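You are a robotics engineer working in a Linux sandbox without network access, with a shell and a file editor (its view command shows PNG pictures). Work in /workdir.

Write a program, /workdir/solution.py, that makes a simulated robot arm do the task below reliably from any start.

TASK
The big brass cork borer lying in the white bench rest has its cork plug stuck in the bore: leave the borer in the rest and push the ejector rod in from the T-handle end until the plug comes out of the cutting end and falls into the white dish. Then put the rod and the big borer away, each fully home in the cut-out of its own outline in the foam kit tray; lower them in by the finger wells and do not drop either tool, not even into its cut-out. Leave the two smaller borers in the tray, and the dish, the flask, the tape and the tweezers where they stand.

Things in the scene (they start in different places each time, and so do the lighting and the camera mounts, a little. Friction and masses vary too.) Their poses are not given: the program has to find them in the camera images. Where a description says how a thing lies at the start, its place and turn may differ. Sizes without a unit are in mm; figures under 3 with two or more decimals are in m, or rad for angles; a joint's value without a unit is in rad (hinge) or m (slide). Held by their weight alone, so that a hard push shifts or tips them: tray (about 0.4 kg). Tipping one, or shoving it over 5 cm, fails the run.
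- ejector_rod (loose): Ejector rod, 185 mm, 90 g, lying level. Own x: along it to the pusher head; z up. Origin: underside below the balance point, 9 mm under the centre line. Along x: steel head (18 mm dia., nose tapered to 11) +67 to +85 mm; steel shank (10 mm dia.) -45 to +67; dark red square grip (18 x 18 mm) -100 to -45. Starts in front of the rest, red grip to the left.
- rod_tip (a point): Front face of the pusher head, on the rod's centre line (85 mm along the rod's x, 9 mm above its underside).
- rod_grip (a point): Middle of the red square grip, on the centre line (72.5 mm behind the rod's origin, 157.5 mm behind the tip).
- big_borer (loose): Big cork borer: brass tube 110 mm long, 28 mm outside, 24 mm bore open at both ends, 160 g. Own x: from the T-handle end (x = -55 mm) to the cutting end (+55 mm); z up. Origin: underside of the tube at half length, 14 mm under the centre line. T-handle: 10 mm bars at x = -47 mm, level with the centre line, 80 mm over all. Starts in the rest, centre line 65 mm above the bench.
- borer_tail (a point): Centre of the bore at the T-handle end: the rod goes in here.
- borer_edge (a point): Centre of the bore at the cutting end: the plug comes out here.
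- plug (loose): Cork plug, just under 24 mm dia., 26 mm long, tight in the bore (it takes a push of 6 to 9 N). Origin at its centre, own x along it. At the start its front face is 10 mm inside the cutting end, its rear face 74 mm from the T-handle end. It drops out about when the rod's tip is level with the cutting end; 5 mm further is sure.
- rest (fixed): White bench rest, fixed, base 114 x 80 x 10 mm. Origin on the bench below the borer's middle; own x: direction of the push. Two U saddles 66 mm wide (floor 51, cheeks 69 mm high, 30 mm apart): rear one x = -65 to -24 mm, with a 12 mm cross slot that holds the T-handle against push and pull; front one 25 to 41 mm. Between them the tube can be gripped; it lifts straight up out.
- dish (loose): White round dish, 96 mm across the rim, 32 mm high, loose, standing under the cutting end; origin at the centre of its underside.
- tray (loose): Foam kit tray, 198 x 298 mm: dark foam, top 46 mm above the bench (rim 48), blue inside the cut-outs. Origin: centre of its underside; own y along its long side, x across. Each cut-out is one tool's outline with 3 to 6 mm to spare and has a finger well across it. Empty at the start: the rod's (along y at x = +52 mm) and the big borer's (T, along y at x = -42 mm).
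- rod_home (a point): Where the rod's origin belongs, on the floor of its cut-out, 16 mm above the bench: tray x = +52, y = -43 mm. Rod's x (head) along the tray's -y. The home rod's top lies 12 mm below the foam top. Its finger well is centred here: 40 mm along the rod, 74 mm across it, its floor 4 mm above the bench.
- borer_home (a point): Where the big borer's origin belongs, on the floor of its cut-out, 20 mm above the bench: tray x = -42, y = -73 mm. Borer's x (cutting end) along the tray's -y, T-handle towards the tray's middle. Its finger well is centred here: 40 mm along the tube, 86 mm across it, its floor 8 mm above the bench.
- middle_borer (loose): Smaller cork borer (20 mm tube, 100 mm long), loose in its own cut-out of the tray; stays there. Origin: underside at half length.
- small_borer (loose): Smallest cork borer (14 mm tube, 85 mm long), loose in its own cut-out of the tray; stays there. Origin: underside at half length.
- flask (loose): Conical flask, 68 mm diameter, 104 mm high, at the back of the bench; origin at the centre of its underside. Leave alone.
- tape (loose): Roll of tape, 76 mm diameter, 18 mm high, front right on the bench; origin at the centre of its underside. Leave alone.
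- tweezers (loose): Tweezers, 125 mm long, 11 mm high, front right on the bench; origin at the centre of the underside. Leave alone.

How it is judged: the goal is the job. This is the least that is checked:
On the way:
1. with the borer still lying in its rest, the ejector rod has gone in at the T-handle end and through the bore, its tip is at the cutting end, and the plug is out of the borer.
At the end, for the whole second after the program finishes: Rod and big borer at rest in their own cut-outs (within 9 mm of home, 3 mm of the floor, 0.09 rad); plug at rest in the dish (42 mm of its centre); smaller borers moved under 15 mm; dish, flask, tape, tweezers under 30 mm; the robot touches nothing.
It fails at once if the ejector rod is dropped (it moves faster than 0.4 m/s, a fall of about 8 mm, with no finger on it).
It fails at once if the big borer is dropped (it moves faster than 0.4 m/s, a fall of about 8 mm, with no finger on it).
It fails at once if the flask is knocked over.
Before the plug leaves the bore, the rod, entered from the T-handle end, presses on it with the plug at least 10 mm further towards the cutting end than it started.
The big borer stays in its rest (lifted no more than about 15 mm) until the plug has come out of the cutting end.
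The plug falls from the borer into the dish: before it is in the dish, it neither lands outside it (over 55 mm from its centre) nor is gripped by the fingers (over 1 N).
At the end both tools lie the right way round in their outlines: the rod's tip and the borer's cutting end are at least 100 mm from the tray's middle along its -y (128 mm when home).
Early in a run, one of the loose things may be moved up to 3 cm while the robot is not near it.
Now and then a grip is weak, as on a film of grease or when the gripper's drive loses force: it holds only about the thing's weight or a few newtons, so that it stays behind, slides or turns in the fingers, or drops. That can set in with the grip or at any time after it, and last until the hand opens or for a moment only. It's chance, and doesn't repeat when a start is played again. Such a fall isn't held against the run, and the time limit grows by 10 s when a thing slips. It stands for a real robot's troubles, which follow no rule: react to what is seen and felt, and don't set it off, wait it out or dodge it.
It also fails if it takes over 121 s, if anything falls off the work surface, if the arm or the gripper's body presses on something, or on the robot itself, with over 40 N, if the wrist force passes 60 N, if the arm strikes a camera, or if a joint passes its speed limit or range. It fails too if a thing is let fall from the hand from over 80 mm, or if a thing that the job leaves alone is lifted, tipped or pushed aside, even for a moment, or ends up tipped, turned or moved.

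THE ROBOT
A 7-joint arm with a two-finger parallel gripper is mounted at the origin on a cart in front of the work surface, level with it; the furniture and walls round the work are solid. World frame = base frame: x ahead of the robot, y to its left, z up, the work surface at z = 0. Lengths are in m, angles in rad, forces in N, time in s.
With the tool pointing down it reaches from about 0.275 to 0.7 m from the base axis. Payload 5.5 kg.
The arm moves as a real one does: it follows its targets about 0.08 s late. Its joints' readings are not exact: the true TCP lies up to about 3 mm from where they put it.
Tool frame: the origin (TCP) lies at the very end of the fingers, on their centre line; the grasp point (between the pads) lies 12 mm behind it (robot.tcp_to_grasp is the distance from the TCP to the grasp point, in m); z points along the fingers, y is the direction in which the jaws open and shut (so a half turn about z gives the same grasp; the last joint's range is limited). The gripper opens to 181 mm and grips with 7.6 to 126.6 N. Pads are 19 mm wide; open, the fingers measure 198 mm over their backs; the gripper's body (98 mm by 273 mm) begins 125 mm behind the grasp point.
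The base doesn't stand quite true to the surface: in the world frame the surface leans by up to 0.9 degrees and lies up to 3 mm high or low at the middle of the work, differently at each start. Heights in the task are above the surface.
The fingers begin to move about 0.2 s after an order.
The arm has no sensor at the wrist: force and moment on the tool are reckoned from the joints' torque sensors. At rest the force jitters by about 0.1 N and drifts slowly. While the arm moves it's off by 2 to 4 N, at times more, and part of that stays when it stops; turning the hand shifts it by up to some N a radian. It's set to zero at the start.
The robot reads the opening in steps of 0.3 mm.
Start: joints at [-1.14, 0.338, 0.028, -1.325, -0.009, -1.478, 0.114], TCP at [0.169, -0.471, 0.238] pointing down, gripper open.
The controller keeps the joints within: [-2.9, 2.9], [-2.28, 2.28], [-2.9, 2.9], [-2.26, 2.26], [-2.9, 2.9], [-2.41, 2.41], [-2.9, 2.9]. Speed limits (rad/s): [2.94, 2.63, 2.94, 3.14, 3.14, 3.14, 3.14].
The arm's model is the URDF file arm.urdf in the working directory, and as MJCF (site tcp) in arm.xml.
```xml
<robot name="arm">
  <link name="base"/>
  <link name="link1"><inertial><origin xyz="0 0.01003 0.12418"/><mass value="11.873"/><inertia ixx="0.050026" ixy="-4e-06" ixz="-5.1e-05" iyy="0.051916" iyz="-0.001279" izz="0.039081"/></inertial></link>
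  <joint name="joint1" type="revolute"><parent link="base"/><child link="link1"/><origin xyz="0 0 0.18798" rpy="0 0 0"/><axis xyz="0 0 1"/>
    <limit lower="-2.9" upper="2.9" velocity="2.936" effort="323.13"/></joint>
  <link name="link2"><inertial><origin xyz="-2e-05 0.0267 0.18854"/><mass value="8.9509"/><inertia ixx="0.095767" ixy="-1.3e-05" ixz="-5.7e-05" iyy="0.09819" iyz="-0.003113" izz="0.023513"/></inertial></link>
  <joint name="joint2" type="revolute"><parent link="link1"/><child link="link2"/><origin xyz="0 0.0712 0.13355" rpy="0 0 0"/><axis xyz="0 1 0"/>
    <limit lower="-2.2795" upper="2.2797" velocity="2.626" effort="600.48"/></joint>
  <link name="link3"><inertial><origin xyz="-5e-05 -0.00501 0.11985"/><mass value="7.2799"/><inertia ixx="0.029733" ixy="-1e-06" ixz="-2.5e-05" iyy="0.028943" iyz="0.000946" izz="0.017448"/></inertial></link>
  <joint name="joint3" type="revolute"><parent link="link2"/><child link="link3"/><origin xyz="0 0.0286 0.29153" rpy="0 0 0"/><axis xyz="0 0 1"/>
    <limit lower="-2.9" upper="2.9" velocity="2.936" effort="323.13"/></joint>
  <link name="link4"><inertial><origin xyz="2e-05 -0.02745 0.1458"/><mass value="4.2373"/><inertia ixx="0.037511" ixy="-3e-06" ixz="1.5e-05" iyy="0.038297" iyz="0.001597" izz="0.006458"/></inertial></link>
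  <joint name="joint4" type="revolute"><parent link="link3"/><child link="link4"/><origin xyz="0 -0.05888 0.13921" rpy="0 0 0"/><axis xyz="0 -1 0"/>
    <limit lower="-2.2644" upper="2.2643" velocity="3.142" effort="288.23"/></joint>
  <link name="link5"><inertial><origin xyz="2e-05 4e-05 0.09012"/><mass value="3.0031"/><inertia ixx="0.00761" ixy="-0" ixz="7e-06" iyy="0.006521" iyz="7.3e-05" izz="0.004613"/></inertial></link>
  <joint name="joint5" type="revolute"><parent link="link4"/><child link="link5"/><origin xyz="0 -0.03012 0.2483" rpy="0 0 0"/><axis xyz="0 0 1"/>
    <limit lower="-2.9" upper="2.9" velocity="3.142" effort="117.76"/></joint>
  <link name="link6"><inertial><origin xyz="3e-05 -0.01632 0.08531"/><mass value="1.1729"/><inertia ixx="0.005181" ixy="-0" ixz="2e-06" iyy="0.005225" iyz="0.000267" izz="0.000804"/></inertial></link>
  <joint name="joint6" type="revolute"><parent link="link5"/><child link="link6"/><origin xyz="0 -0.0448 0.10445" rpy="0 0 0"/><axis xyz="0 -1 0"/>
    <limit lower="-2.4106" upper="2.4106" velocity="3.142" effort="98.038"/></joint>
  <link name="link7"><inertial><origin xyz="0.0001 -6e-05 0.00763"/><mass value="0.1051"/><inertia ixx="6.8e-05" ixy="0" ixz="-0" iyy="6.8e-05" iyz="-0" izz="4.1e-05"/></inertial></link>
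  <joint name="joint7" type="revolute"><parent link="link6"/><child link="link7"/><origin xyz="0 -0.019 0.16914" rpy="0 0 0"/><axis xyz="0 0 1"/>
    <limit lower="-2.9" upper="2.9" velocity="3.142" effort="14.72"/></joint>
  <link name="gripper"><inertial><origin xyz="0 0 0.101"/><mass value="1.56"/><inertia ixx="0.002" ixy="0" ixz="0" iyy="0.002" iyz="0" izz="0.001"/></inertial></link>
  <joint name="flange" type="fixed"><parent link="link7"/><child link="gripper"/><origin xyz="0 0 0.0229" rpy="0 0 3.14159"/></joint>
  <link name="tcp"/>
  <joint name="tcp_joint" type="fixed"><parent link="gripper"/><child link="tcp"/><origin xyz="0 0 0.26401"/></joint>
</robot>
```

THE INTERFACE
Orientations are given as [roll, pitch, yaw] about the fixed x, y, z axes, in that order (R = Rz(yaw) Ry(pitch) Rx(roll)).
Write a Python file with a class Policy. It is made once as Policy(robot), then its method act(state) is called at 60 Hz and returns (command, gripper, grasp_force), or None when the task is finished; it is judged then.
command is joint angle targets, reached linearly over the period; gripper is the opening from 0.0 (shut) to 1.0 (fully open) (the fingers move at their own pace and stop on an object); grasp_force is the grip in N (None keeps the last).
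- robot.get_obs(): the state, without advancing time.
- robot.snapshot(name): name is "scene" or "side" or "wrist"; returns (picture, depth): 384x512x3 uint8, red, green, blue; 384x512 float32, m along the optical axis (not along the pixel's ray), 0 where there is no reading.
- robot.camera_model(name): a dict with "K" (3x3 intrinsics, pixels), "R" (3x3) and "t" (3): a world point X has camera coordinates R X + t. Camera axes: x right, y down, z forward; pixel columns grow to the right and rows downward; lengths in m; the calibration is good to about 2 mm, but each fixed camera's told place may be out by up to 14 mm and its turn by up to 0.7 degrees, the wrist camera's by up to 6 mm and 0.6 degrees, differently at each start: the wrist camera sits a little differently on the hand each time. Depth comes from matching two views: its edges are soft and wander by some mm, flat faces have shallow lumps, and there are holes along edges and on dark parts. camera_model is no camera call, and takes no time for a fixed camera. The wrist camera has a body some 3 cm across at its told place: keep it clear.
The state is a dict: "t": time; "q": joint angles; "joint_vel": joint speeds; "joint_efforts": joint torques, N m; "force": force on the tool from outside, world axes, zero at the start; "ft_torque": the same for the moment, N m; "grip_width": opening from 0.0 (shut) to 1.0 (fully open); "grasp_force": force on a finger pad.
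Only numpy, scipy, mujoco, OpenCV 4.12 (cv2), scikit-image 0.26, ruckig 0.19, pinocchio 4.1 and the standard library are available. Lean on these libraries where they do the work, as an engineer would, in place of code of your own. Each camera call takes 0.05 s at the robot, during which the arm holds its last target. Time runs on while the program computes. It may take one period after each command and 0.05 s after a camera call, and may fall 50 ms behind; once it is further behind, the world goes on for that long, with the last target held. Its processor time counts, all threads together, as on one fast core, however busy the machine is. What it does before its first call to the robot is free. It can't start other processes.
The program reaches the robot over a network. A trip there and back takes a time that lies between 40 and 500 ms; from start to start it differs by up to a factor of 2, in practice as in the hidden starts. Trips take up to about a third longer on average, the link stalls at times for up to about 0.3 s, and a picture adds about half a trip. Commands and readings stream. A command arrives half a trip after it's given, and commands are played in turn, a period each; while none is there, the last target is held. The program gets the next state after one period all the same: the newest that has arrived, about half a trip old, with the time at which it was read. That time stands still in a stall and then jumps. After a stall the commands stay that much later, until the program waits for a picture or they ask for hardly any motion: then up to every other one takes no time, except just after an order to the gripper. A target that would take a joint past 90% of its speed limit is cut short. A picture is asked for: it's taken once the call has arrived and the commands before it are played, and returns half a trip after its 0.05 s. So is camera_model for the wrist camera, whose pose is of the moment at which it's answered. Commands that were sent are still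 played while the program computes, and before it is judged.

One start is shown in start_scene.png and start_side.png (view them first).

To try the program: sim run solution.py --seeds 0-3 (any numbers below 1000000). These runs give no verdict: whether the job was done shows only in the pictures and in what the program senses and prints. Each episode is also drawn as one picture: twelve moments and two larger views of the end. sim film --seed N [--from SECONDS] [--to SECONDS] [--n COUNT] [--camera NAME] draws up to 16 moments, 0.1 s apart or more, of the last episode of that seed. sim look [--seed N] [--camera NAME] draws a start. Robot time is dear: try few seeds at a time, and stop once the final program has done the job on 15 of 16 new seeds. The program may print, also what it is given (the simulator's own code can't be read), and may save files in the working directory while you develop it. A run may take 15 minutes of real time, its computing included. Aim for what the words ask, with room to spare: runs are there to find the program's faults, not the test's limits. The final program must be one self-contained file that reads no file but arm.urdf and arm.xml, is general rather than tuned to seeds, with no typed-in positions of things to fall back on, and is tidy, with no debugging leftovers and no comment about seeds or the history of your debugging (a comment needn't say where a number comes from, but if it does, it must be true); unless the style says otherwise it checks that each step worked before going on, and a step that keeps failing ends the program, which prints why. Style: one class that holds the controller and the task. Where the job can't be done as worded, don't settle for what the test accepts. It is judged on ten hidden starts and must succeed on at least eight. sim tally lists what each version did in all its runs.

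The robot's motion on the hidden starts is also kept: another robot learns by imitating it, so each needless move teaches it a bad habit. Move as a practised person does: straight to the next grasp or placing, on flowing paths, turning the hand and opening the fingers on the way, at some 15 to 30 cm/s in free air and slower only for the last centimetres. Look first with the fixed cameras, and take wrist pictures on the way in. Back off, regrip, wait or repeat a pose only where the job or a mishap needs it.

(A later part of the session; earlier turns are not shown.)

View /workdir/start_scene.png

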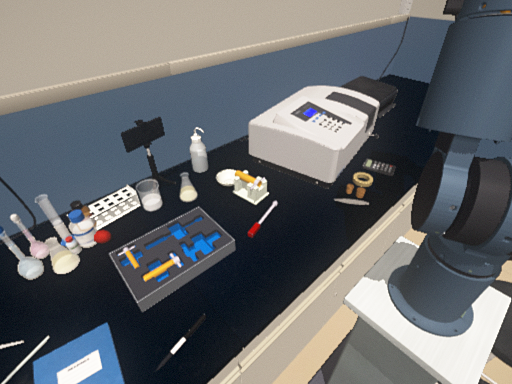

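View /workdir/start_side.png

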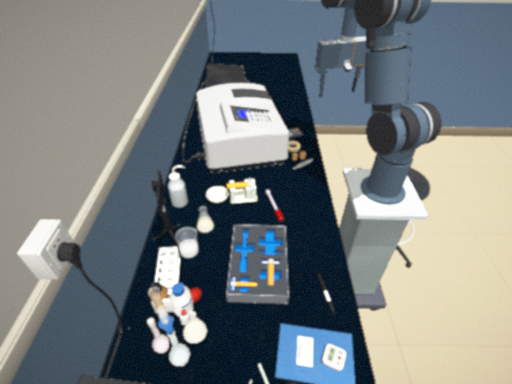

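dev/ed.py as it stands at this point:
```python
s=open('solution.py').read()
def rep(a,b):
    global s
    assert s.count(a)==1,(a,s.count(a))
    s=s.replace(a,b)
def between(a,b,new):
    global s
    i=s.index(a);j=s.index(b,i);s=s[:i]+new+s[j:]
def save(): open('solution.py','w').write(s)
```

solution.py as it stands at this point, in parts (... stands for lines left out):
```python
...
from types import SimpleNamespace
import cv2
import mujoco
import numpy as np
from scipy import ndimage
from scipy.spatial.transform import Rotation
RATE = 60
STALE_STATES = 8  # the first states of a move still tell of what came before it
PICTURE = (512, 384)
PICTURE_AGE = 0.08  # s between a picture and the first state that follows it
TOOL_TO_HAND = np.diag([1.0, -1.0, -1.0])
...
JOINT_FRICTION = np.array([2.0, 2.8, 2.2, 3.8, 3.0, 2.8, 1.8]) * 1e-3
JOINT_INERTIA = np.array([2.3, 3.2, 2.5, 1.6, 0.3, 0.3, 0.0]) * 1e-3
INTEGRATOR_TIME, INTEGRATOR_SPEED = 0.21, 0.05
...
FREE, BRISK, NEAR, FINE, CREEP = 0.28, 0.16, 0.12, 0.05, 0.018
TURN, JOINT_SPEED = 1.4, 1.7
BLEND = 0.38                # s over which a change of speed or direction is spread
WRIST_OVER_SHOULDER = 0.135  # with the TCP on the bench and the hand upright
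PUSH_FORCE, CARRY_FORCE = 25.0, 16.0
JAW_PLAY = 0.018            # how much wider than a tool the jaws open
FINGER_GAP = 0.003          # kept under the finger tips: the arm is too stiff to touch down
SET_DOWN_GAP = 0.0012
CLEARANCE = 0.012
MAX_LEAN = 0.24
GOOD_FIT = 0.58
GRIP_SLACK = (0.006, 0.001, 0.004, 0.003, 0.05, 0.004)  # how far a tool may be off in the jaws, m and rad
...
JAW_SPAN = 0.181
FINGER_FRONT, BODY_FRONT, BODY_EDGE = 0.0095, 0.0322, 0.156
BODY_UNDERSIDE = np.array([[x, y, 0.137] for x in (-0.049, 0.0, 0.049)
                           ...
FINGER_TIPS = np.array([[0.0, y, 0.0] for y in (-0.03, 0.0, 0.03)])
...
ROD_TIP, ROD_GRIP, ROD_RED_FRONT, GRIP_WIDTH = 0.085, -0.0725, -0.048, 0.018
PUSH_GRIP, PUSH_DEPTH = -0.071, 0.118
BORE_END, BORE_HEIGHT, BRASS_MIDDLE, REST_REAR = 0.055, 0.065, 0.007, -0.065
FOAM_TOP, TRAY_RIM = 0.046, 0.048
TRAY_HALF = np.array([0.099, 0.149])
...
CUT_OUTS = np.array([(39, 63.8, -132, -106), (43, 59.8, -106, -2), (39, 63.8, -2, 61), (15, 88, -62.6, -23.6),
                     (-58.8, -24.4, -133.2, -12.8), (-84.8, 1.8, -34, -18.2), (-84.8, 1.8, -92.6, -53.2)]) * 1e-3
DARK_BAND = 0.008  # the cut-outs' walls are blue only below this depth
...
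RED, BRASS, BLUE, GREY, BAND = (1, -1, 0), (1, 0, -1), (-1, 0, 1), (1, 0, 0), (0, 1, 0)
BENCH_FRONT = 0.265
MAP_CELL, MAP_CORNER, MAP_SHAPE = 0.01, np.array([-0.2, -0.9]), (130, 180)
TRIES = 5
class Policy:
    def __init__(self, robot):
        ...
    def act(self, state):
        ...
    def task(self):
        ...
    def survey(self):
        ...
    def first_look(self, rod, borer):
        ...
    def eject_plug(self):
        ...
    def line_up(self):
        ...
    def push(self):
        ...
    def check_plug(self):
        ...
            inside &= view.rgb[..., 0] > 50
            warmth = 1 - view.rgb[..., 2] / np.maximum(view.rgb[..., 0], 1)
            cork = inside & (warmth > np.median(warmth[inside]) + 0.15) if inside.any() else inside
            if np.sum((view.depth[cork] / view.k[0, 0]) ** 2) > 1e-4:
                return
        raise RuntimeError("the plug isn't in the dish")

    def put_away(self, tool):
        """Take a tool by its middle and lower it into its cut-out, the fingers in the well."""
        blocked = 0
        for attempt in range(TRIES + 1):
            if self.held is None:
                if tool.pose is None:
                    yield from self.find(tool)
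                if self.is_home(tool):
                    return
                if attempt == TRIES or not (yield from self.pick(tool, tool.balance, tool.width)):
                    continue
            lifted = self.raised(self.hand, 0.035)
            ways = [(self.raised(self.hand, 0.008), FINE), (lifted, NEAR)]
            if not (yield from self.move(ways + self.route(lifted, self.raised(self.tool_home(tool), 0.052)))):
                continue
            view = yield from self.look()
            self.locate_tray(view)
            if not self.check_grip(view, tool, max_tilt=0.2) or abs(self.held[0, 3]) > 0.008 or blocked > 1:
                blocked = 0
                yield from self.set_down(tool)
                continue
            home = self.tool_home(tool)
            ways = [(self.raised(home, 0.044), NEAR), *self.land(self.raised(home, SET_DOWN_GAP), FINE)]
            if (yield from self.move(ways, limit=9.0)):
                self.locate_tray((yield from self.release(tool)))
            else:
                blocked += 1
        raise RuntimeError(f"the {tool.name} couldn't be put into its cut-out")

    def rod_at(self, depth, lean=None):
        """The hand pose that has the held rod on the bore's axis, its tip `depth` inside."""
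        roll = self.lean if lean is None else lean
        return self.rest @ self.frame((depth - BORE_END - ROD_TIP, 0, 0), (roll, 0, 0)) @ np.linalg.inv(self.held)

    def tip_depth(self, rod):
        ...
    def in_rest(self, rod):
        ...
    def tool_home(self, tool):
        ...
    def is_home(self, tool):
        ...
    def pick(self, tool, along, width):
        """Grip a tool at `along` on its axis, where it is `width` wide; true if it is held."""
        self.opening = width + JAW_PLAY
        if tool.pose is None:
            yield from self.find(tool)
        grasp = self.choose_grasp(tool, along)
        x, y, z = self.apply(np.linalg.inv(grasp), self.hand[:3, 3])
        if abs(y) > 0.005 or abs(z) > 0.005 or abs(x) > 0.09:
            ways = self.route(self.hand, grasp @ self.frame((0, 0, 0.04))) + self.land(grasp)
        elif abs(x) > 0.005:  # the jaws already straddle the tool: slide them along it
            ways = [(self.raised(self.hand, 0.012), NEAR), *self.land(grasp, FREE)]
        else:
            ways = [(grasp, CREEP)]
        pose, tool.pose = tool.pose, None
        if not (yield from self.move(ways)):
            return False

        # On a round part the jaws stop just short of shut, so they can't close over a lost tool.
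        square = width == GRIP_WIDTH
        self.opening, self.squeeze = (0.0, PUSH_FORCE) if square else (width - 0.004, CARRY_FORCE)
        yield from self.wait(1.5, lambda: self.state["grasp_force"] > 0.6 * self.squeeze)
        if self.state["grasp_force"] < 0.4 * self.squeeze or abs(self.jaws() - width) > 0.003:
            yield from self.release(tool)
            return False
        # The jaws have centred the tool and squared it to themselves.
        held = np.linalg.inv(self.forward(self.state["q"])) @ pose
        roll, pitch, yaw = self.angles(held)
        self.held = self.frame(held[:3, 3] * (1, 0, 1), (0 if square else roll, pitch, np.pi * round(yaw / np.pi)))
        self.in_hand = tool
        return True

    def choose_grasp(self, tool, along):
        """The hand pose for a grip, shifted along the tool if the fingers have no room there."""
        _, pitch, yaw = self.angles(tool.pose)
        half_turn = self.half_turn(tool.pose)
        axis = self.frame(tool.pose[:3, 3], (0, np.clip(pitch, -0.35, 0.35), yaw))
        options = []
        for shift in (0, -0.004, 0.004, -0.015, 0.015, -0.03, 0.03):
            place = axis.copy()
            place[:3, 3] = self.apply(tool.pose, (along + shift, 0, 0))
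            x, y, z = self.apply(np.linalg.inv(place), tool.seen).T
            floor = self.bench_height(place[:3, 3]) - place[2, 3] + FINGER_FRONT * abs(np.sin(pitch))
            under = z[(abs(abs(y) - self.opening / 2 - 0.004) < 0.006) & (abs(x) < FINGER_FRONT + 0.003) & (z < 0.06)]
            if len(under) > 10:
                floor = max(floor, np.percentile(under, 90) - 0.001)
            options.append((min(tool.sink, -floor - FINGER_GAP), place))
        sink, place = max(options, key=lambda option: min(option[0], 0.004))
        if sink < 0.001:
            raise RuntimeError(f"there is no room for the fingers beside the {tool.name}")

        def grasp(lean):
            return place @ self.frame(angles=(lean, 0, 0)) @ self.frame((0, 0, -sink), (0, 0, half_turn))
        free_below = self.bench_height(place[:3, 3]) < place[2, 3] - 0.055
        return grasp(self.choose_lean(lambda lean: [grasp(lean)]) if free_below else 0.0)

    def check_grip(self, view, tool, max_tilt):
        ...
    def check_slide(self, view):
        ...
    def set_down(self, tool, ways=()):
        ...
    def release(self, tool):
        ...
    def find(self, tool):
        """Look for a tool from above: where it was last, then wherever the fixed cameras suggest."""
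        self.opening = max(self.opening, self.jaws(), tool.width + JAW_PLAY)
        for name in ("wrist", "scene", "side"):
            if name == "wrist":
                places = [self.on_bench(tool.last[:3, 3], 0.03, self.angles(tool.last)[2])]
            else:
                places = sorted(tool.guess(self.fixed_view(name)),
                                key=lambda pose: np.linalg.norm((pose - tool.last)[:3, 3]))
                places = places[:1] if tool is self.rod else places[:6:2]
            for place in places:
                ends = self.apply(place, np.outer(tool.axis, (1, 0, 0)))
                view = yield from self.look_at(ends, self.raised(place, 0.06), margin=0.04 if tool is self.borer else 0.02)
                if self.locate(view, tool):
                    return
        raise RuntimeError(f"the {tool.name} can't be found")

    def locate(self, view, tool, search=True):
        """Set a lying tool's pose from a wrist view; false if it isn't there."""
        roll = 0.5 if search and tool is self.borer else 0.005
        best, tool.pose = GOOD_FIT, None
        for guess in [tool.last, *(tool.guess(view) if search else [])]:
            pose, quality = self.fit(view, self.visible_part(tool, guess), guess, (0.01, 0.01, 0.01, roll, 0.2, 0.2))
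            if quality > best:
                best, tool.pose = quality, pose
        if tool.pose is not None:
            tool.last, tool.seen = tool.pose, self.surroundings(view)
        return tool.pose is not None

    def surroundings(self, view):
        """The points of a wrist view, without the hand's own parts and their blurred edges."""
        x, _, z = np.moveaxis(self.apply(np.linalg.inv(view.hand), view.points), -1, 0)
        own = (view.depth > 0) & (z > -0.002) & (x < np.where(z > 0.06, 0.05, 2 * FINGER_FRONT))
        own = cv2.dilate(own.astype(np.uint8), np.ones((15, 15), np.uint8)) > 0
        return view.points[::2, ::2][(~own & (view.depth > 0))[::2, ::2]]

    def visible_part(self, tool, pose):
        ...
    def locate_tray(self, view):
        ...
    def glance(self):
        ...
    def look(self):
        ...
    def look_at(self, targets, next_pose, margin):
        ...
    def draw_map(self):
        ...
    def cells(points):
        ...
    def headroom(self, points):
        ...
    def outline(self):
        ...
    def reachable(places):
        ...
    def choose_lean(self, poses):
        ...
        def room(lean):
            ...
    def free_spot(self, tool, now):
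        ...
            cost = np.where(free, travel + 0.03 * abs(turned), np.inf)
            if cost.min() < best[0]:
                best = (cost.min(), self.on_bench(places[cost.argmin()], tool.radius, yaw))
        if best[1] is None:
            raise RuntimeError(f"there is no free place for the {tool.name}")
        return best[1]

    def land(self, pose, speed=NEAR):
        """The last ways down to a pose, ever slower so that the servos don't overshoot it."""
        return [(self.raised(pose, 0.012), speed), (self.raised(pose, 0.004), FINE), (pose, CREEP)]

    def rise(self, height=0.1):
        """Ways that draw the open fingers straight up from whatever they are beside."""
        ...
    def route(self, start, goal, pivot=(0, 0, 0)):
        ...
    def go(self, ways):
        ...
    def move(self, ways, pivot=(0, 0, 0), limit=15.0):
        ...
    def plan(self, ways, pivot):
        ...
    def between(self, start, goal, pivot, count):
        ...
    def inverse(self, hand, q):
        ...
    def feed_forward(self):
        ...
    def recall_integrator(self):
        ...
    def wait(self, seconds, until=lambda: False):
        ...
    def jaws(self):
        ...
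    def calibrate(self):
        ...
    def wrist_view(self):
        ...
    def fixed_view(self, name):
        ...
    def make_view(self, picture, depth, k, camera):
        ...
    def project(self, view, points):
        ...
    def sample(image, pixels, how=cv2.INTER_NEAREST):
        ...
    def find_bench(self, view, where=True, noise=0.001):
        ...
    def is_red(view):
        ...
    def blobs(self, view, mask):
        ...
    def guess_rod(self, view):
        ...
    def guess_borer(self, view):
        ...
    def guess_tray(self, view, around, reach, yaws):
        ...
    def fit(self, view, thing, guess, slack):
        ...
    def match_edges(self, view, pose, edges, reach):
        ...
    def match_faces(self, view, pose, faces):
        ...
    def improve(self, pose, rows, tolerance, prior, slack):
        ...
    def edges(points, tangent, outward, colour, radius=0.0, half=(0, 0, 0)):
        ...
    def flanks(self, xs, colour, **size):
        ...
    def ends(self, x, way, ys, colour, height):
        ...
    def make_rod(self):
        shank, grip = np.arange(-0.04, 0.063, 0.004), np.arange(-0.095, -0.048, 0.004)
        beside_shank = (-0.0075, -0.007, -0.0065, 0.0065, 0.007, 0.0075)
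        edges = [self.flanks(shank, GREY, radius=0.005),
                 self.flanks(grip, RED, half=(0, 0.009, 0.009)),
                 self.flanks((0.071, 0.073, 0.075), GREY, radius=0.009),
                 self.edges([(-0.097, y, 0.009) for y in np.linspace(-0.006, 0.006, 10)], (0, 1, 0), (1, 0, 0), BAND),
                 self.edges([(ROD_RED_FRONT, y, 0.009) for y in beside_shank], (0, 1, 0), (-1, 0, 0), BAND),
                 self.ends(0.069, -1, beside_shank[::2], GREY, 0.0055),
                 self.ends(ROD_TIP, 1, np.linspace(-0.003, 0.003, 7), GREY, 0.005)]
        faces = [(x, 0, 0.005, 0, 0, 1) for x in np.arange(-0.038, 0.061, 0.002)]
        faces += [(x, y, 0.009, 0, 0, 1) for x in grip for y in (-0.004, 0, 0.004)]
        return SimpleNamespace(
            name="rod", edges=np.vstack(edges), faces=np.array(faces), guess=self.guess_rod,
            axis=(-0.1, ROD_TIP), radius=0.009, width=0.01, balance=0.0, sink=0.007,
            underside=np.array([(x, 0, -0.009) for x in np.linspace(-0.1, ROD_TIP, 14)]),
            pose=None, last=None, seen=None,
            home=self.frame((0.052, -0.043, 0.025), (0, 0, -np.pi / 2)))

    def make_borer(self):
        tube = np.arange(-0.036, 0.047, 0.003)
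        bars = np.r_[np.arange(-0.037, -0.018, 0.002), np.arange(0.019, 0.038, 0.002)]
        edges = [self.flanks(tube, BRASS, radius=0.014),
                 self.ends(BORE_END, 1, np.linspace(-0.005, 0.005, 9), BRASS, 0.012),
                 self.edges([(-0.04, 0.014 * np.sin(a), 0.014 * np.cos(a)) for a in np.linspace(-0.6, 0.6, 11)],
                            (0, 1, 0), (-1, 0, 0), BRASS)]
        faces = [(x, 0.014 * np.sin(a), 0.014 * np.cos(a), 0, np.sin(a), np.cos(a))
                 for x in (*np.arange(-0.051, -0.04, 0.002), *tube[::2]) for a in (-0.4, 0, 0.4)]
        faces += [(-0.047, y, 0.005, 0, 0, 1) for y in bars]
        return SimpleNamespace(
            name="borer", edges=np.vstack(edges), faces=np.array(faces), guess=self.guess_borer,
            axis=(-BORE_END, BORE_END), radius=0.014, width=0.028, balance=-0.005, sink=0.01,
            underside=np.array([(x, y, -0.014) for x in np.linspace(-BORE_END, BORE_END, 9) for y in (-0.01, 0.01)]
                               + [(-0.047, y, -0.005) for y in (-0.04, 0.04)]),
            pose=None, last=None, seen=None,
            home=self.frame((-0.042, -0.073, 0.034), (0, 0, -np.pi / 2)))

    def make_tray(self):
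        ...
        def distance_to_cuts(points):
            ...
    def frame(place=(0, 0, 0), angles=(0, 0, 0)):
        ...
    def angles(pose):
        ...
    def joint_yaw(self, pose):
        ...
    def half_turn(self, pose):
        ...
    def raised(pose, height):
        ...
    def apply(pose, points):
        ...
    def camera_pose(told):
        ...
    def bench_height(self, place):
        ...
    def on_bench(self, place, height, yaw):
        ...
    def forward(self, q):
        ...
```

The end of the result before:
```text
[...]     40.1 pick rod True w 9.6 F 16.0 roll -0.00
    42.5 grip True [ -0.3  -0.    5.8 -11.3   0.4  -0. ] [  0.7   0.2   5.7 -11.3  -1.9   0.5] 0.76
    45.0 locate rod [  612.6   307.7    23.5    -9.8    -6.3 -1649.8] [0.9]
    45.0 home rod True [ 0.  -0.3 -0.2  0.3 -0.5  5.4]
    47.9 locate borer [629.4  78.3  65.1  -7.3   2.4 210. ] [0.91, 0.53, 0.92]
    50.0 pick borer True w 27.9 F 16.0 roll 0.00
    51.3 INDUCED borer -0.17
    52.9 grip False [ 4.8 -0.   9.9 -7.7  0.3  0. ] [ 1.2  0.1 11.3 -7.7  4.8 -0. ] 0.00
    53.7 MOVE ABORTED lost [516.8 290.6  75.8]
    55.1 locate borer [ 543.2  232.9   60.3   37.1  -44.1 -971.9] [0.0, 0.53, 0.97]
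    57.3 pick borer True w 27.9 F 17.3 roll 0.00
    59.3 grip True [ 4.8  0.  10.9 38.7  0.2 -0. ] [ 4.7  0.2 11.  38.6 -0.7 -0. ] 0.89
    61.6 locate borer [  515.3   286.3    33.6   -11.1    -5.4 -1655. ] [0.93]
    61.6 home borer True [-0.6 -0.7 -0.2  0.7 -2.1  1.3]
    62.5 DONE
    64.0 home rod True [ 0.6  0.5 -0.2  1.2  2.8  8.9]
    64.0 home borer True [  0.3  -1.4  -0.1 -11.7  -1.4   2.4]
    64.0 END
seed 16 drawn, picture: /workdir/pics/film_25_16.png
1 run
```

```bash
cd /workdir; python dev/show.py
```

View /tmp/a.png

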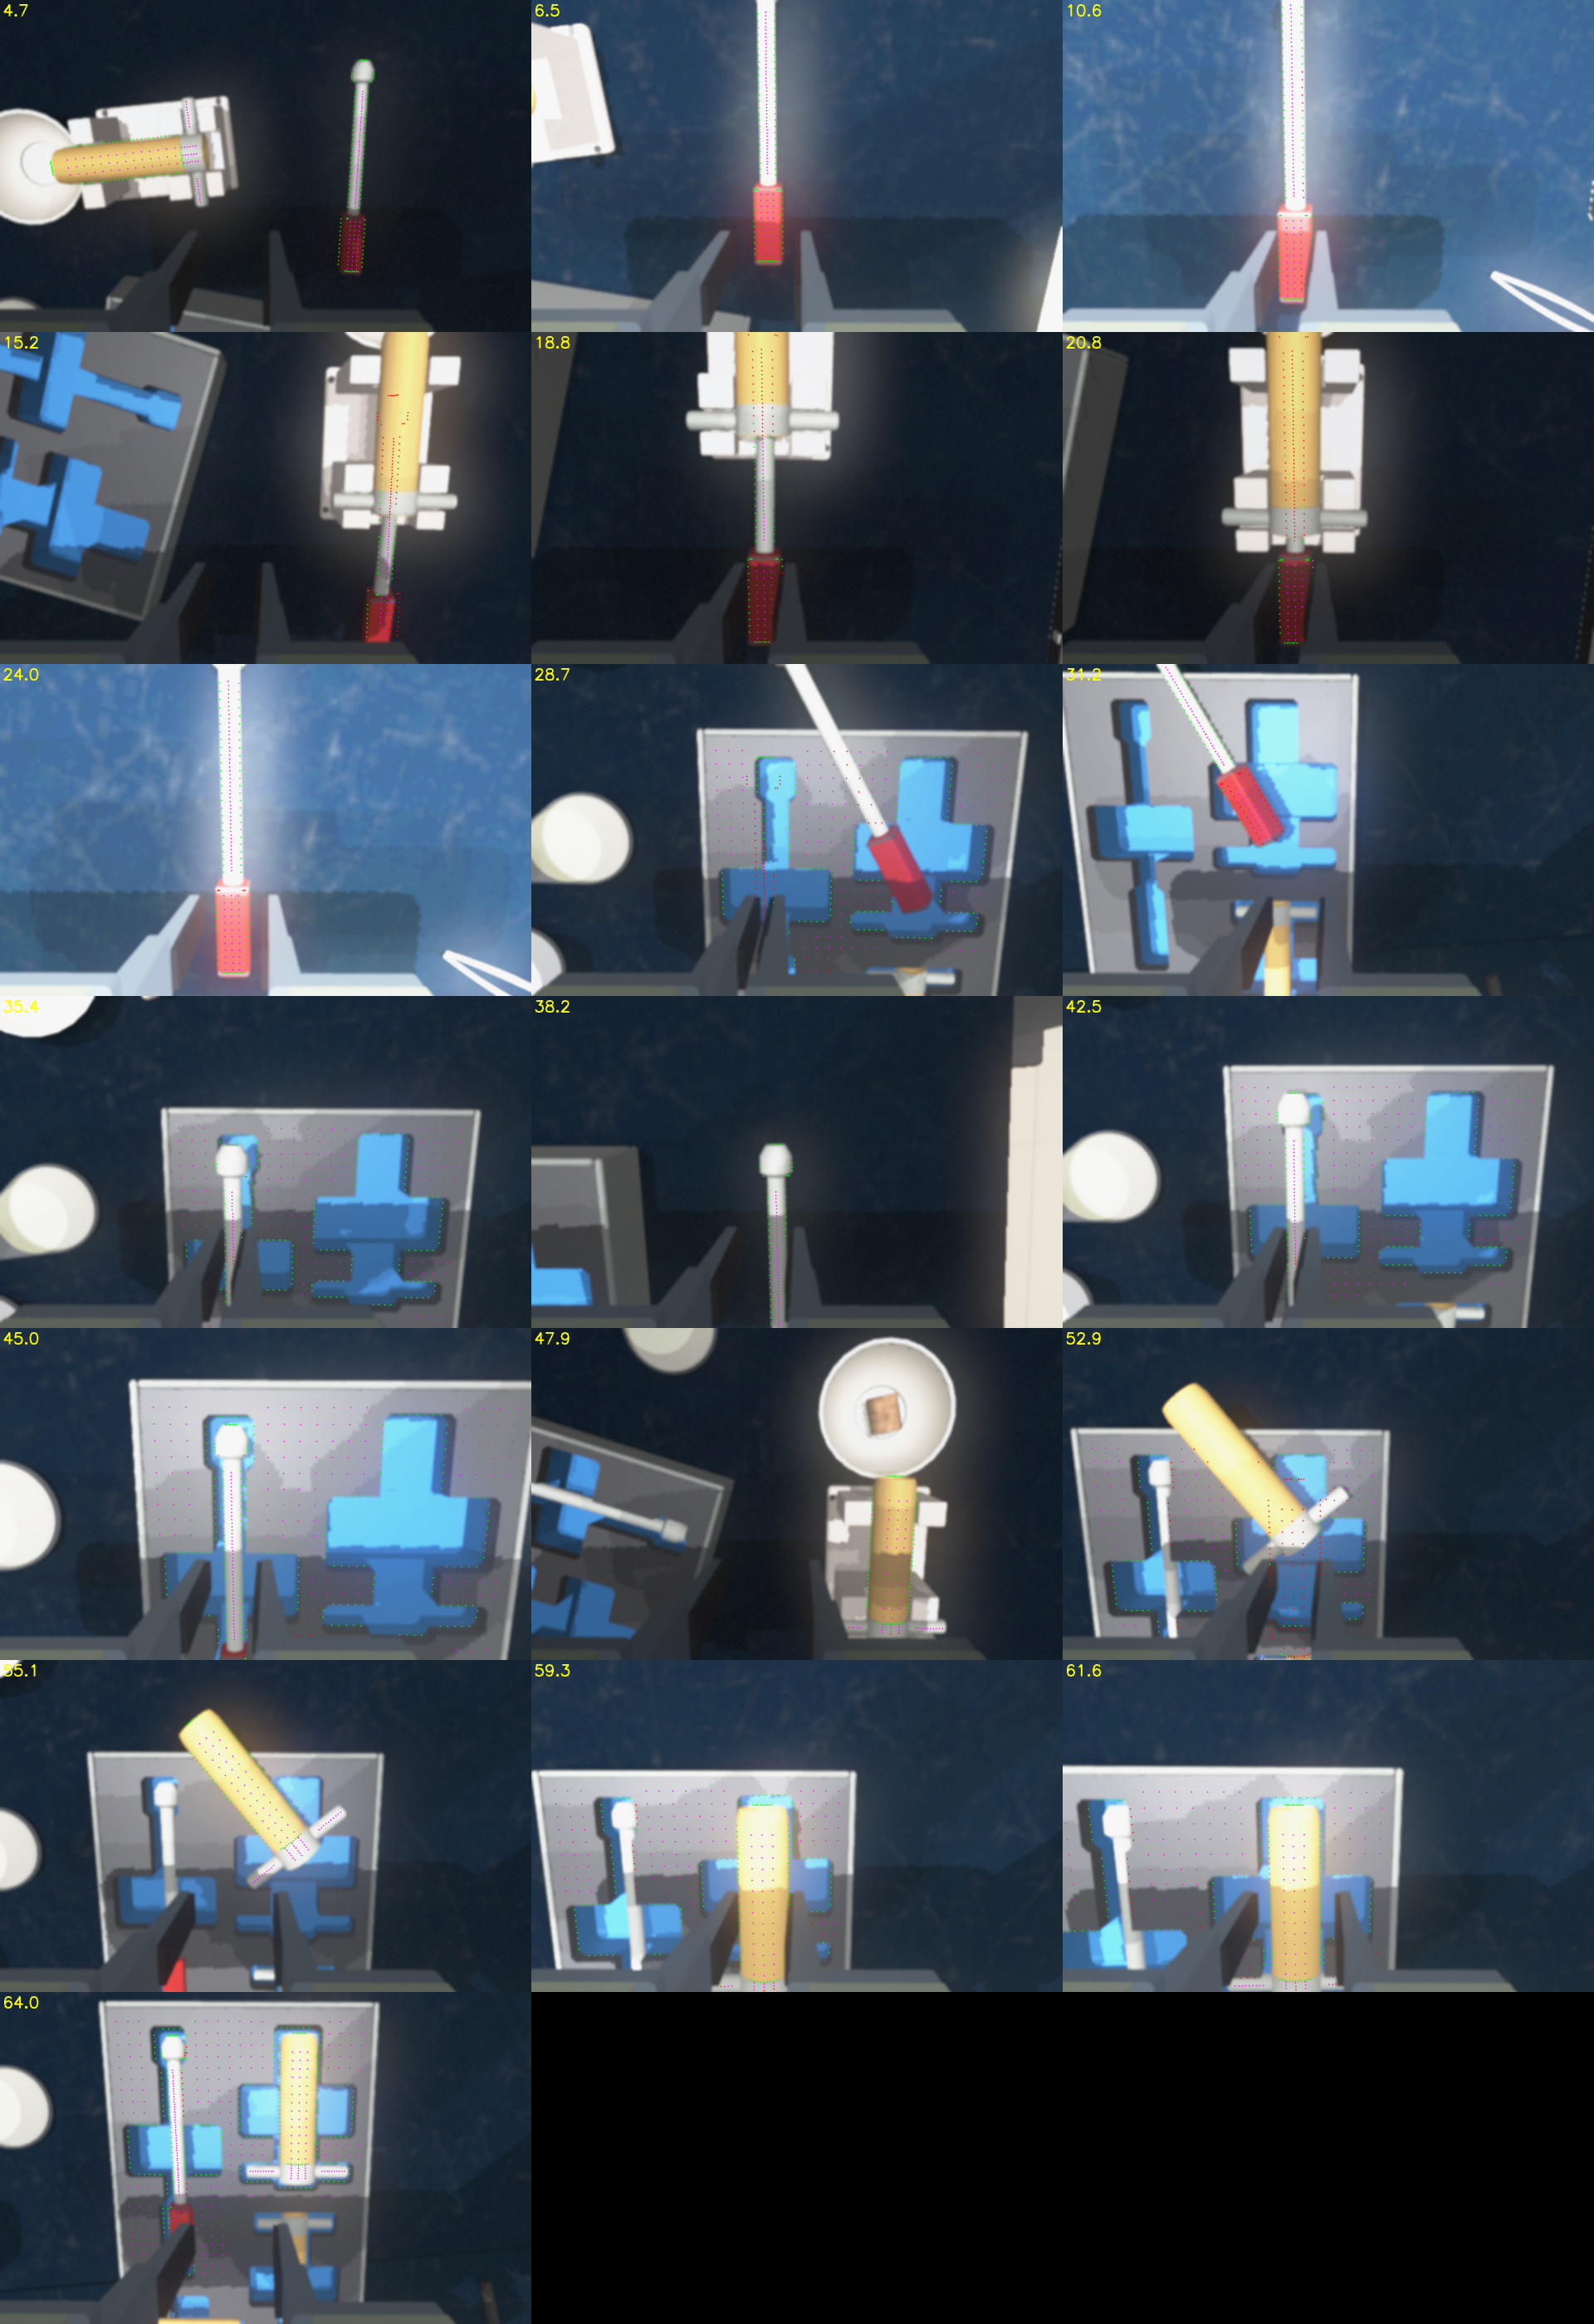

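```bash
cd /workdir; python - <<'E'
import sys;sys.path.insert(0,'dev')
from ed import *
between("    def put_away(self","    def rod_at",'''    def put_away(self, tool):
        """Take a tool by its middle and lower it into its cut-out, the fingers in the well."""
        for attempt in range(TRIES + 1):
            if tool.pose is None:
                yield from self.find(tool)
            if self.is_home(tool):
                return
            if attempt < TRIES and (yield from self.pick(tool, tool.balance, tool.width)):
                if not tool.askew:
                    yield from self.lower_home(tool)
                if self.held is not None:
                    yield from self.set_down(tool, self.lift_off())
        raise RuntimeError(f"the {tool.name} couldn't be put into its cut-out")

    def lower_home(self, tool):
        """Carry the tool over its cut-out, look, and lower it in; it stays held if it won't go."""
        ways = self.lift_off()
        ways += self.route(ways[-1][0], self.raised(self.tool_home(tool), 0.052))
        if not (yield from self.move(ways)):
            return
        view = yield from self.look()
        self.locate_tray(view)
        if self.check_grip(view, tool, max_tilt=0.2) and abs(self.held[0, 3]) < 0.0085:
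            home = self.tool_home(tool)
            ways = [(self.raised(home, 0.044), NEAR), *self.land(self.raised(home, SET_DOWN_GAP), FINE)]
            if (yield from self.move(ways, limit=9.0)):
                self.locate_tray((yield from self.release(tool)))

''')
rep("    def land(self",'''    def lift_off(self):
        """Ways that lift the held tool straight out of the rest or a cut-out."""
        lift = np.clip(BORE_HEIGHT + 0.035 - (self.hand @ self.held)[2, 3], 0.0, 0.035)
        return [(self.raised(self.hand, min(lift, 0.008)), FINE), (self.raised(self.hand, lift), NEAR)]

    def land(self''')
between("            for place in places:","        raise RuntimeError(f\"the {tool.name} can't be found",'''            for place in places:
                for _ in range(2):  # a second look, centred on the tool, if the first showed it poorly
                    ends = self.apply(place, np.outer((tool.axis[0], 0.05), (1, 0, 0)))
                    view = yield from self.look_at(ends, self.raised(place, 0.06), margin=0.035)
                    if not 0 < self.locate(view, tool) < 0.75:
                        break
                    place = tool.pose
                if tool.pose is not None:
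                    return
''')
rep("places = [self.on_bench(tool.last[:3, 3], 0.03, self.angles(tool.last)[2])]","places = [self.on_bench(tool.last[:3, 3], FOAM_TOP, self.angles(tool.last)[2])]")
rep('''"""Set a lying tool's pose from a wrist view; false if it isn't there."""''','''"""Set a lying tool's pose from a wrist view; returns the fit's quality, 0 if it isn't there."""''')
between("        if tool.pose is not None:\n            tool.last, tool.seen","    def surroundings",'''        if tool.pose is None:
            return 0.0
        tool.last, tool.seen = tool.pose, self.surroundings(view)
        if tool is self.rod:
            # After a fall onto the tray its square grip may lie on an edge, too wide for the cut-out.
            gaps = self.match_faces(view, tool.pose, tool.faces[tool.faces[:, 0] < ROD_RED_FRONT])[2]
            off_bench = tool.pose[2, 3] - self.bench_height(tool.pose[:3, 3]) > tool.radius + 0.005
            tool.askew = off_bench and len(gaps) > 10 and np.median(abs(gaps)) > 0.0012
        return best

''')
s_=__import__('ed');s_.s=s_.s.replace("pose=None, last=None, seen=None,","pose=None, last=None, seen=None, askew=False,")
rep("min(option[0], 0.004)","min(option[0], 0.003)")
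save()
E
mk(){ (cat dev/final_look.py; echo "FAULTS=$1"; cat dev/fault.py) > /tmp/x.py; python dev/mk.py /tmp/x.py; }
mv dev/r_*.pkl dev/old; mk "[('push',-.005),('pull',.09),('rod',-.22),('borer',-.24)]"; sim run dev/run.py --seeds 17 | grep -v " tray ";  mk "[('pull',.035),('rod',-.08),('borer',-.10)]"; sim run dev/run.py --seeds 18 | grep -v " tray "
```

```text
seed 17: ran (85.23 s, 4.13 s of it while the program computed)
  peaks (forces smoothed over 0.04 s; joint_speed as a share of its limit): {'wrist_N': 15.91, 'joint_speed': 0.54}
  printed:
    dev/r_22178457349.pkl
    4.6 locate rod 0.0 [0.0]
    4.6 locate borer [624.9  42.5  63.4   6.    9.9  96.4] [0.03, 0.55, 0.99, 0.42, 0.39, 0.38, 0.2]
    6.5 locate rod [  457.3   114.8     8.3    -0.2    13.9 -1078.1] [0.45, 0.71]
    8.2 pick rod True w 17.8 F 25.4 roll -0.00
    10.3 grip True [70.8 -0.   5.8  0.   0.   0. ] [70.7  0.   5.7 -0.   3.  -1.2] 0.94
    10.8 INDUCED push -0.005
    12.3 MOVE ABORTED lost [476.   27.4  57.9]
    12.3 push False False lean -0.12
    13.9 locate rod [471.2   2.1   7.2   0.1  -2.9 173.6] [0.0, 0.9]
    16.1 pick rod True w 17.8 F 20.9 roll -0.00
    18.0 grip True [70.3 -0.   5.5  0.   1.5  0. ] [69.8 -0.1  5.5  0.   4.5 -1.6] 0.94
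    21.2 slide True 70.1 [0.91, 0.91]
    21.2 push True 118.2 lean -0.12
    21.7 INDUCED pull 0.09
    23.2 MOVE ABORTED lost [394.   19.6  58.2]
    24.9 locate rod [ 553.4   36.2   53.3   -3.2 -177.1   84.4] [0.33, 0.76]
    26.9 pick rod True w 18.9 F 24.2 roll 0.00
    28.5 grip True [70.4 -0.   6.8  0.   1.3  0. ] [69.4 -0.3  6.3 -0.  12.2 -0.3] 0.95
    31.4 locate rod [431.7  24.9   7.7  10.5  -1.2  90.3] [0.89]
    33.1 pick rod True w 9.6 F 9.9 roll 0.00
    34.5 INDUCED rod -0.22
    36.1 grip False [-0.3 -0.   5.7 10.4  0.6 -0. ] [-4.  -0.6  5.  10.4  7.2 -0.5] 0.00
    36.9 MOVE ABORTED lost [588.9 376.7  71.4]
    38.5 locate rod 0.0 [0.0, 0.14]
    40.6 locate rod [  550.7   250.5    39.3   -13.6   408.6 -1080.5] [0.0, 0.92]
    42.8 pick rod True w 9.6 F 10.0 roll -0.00
    45.0 grip True [  1.   -0.    7.4 -13.   58.5   0. ] [  0.7  -0.    7.9 -13.   55.4   0.3] 0.77
    47.5 locate rod [  589.4   378.3    27.     -8.1    11.6 -1698.8] [0.88]
    47.5 home rod True [ 2.9  1.3 -0.   0.4  0.4 -0.9]
    50.4 locate borer [625.6  41.7  64.1  32.6   2.6 102.9] [0.98, 0.53, 0.97, 0.53, 0.97]
    52.5 pick borer True w 28.1 F 16.1 roll -0.18
    53.7 INDUCED borer -0.24
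    55.4 grip False [  4.6  -0.   10.  212.3   1.   -0. ] [  4.9  -0.1  10.2 212.3   1.8   0.2] 0.00
    56.2 MOVE ABORTED lost [489.9 368.3  78.9]
    57.6 locate borer 0.0 [0.0]
    60.1 locate borer [ 534.1  230.1   22.8  -94.4  159.9 -767.2] [0.0, 0.54, 0.77]
    62.4 pick borer True w 28.1 F 16.0 roll -0.00
    64.9 grip True [  5.2  -0.   10.4 -94.8   0.1   0. ] [  3.8   0.1  10.1 -94.8  -4.7   0.7] 0.86
    67.0 MOVE ABORTED force [490.5 367.5  40.4]
    69.6 locate borer [  330.7   363.6    16.4   -10.     14.5 -1691.4] [0.88]
    71.5 pick borer True w 28.1 F 16.3 roll 0.00
    72.9 MOVE ABORTED force [331.3 368.8  11.4]
    75.0 locate borer [  329.1   363.4    16.     -7.3    15.5 -1692.7] [0.88]
    76.3 pick borer True w 27.9 F 16.0 roll 0.00
    78.4 grip True [ 5.2  0.  10.  -7.  -0.2  0. ] [ 4.5  0.  10.  -7.  -6.7 -0.1] 0.88
    80.8 locate borer [  490.    363.7    36.     -9.4    14.3 -1699.8] [0.88]
    80.8 home borer True [ 0.1 -0.1 -0.1  0.1  2.1 -1.9]
    81.7 DONE
    83.2 home rod True [ 0.9  2.  -0.3 -0.8  1.6  6. ]
    83.2 home borer True [ 1.2 -0.7 -0.2 -5.6 -0.  -0. ]
    83.2 END
seed 17 drawn, picture: /workdir/pics/film_26_17.png
1 run
seed 18: ran (18.67 s, 0.59 s of it while the program computed)
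  peaks (forces smoothed over 0.04 s; joint_speed as a share of its limit): {'wrist_N': 4.35, 'joint_speed': 0.5}
  printed:
    dev/r_22208931733.pkl
    4.7 locate rod [ 459.1  160.4    7.6    0.     2.7 -928.4] [0.3, 0.95]
    4.7 locate borer [574.1 181.7  64.4   9.5  -1.3 150.9] [0.53, 0.53, 1.0]
    6.2 locate rod [ 459.6  159.5    7.8    0.1   -0.9 -926.7] [0.97, 0.97]
    8.1 pick rod True w 17.8 F 25.3 roll -0.00
    10.2 grip True [70.5 -0.   6.   0.   0.2  0. ] [70.5  0.1  6.  -0.   1.4 -0.3] 0.95
    13.3 slide True 70.5 [0.95, 0.95]
    13.3 push True 118.0 lean 0.00
    14.2 INDUCED pull 0.035
    15.7 MOVE ABORTED lost [325.1 147.5  39.5]
    17.2 locate rod [ 436.2  176.    36.5   -4.  -304.    12.5] [0.0, 0.96]
    Stopped: a pose is out of the arm's reach
    17.2 END
seed 18 drawn, picture: /workdir/pics/film_27_18.png
1 run
```

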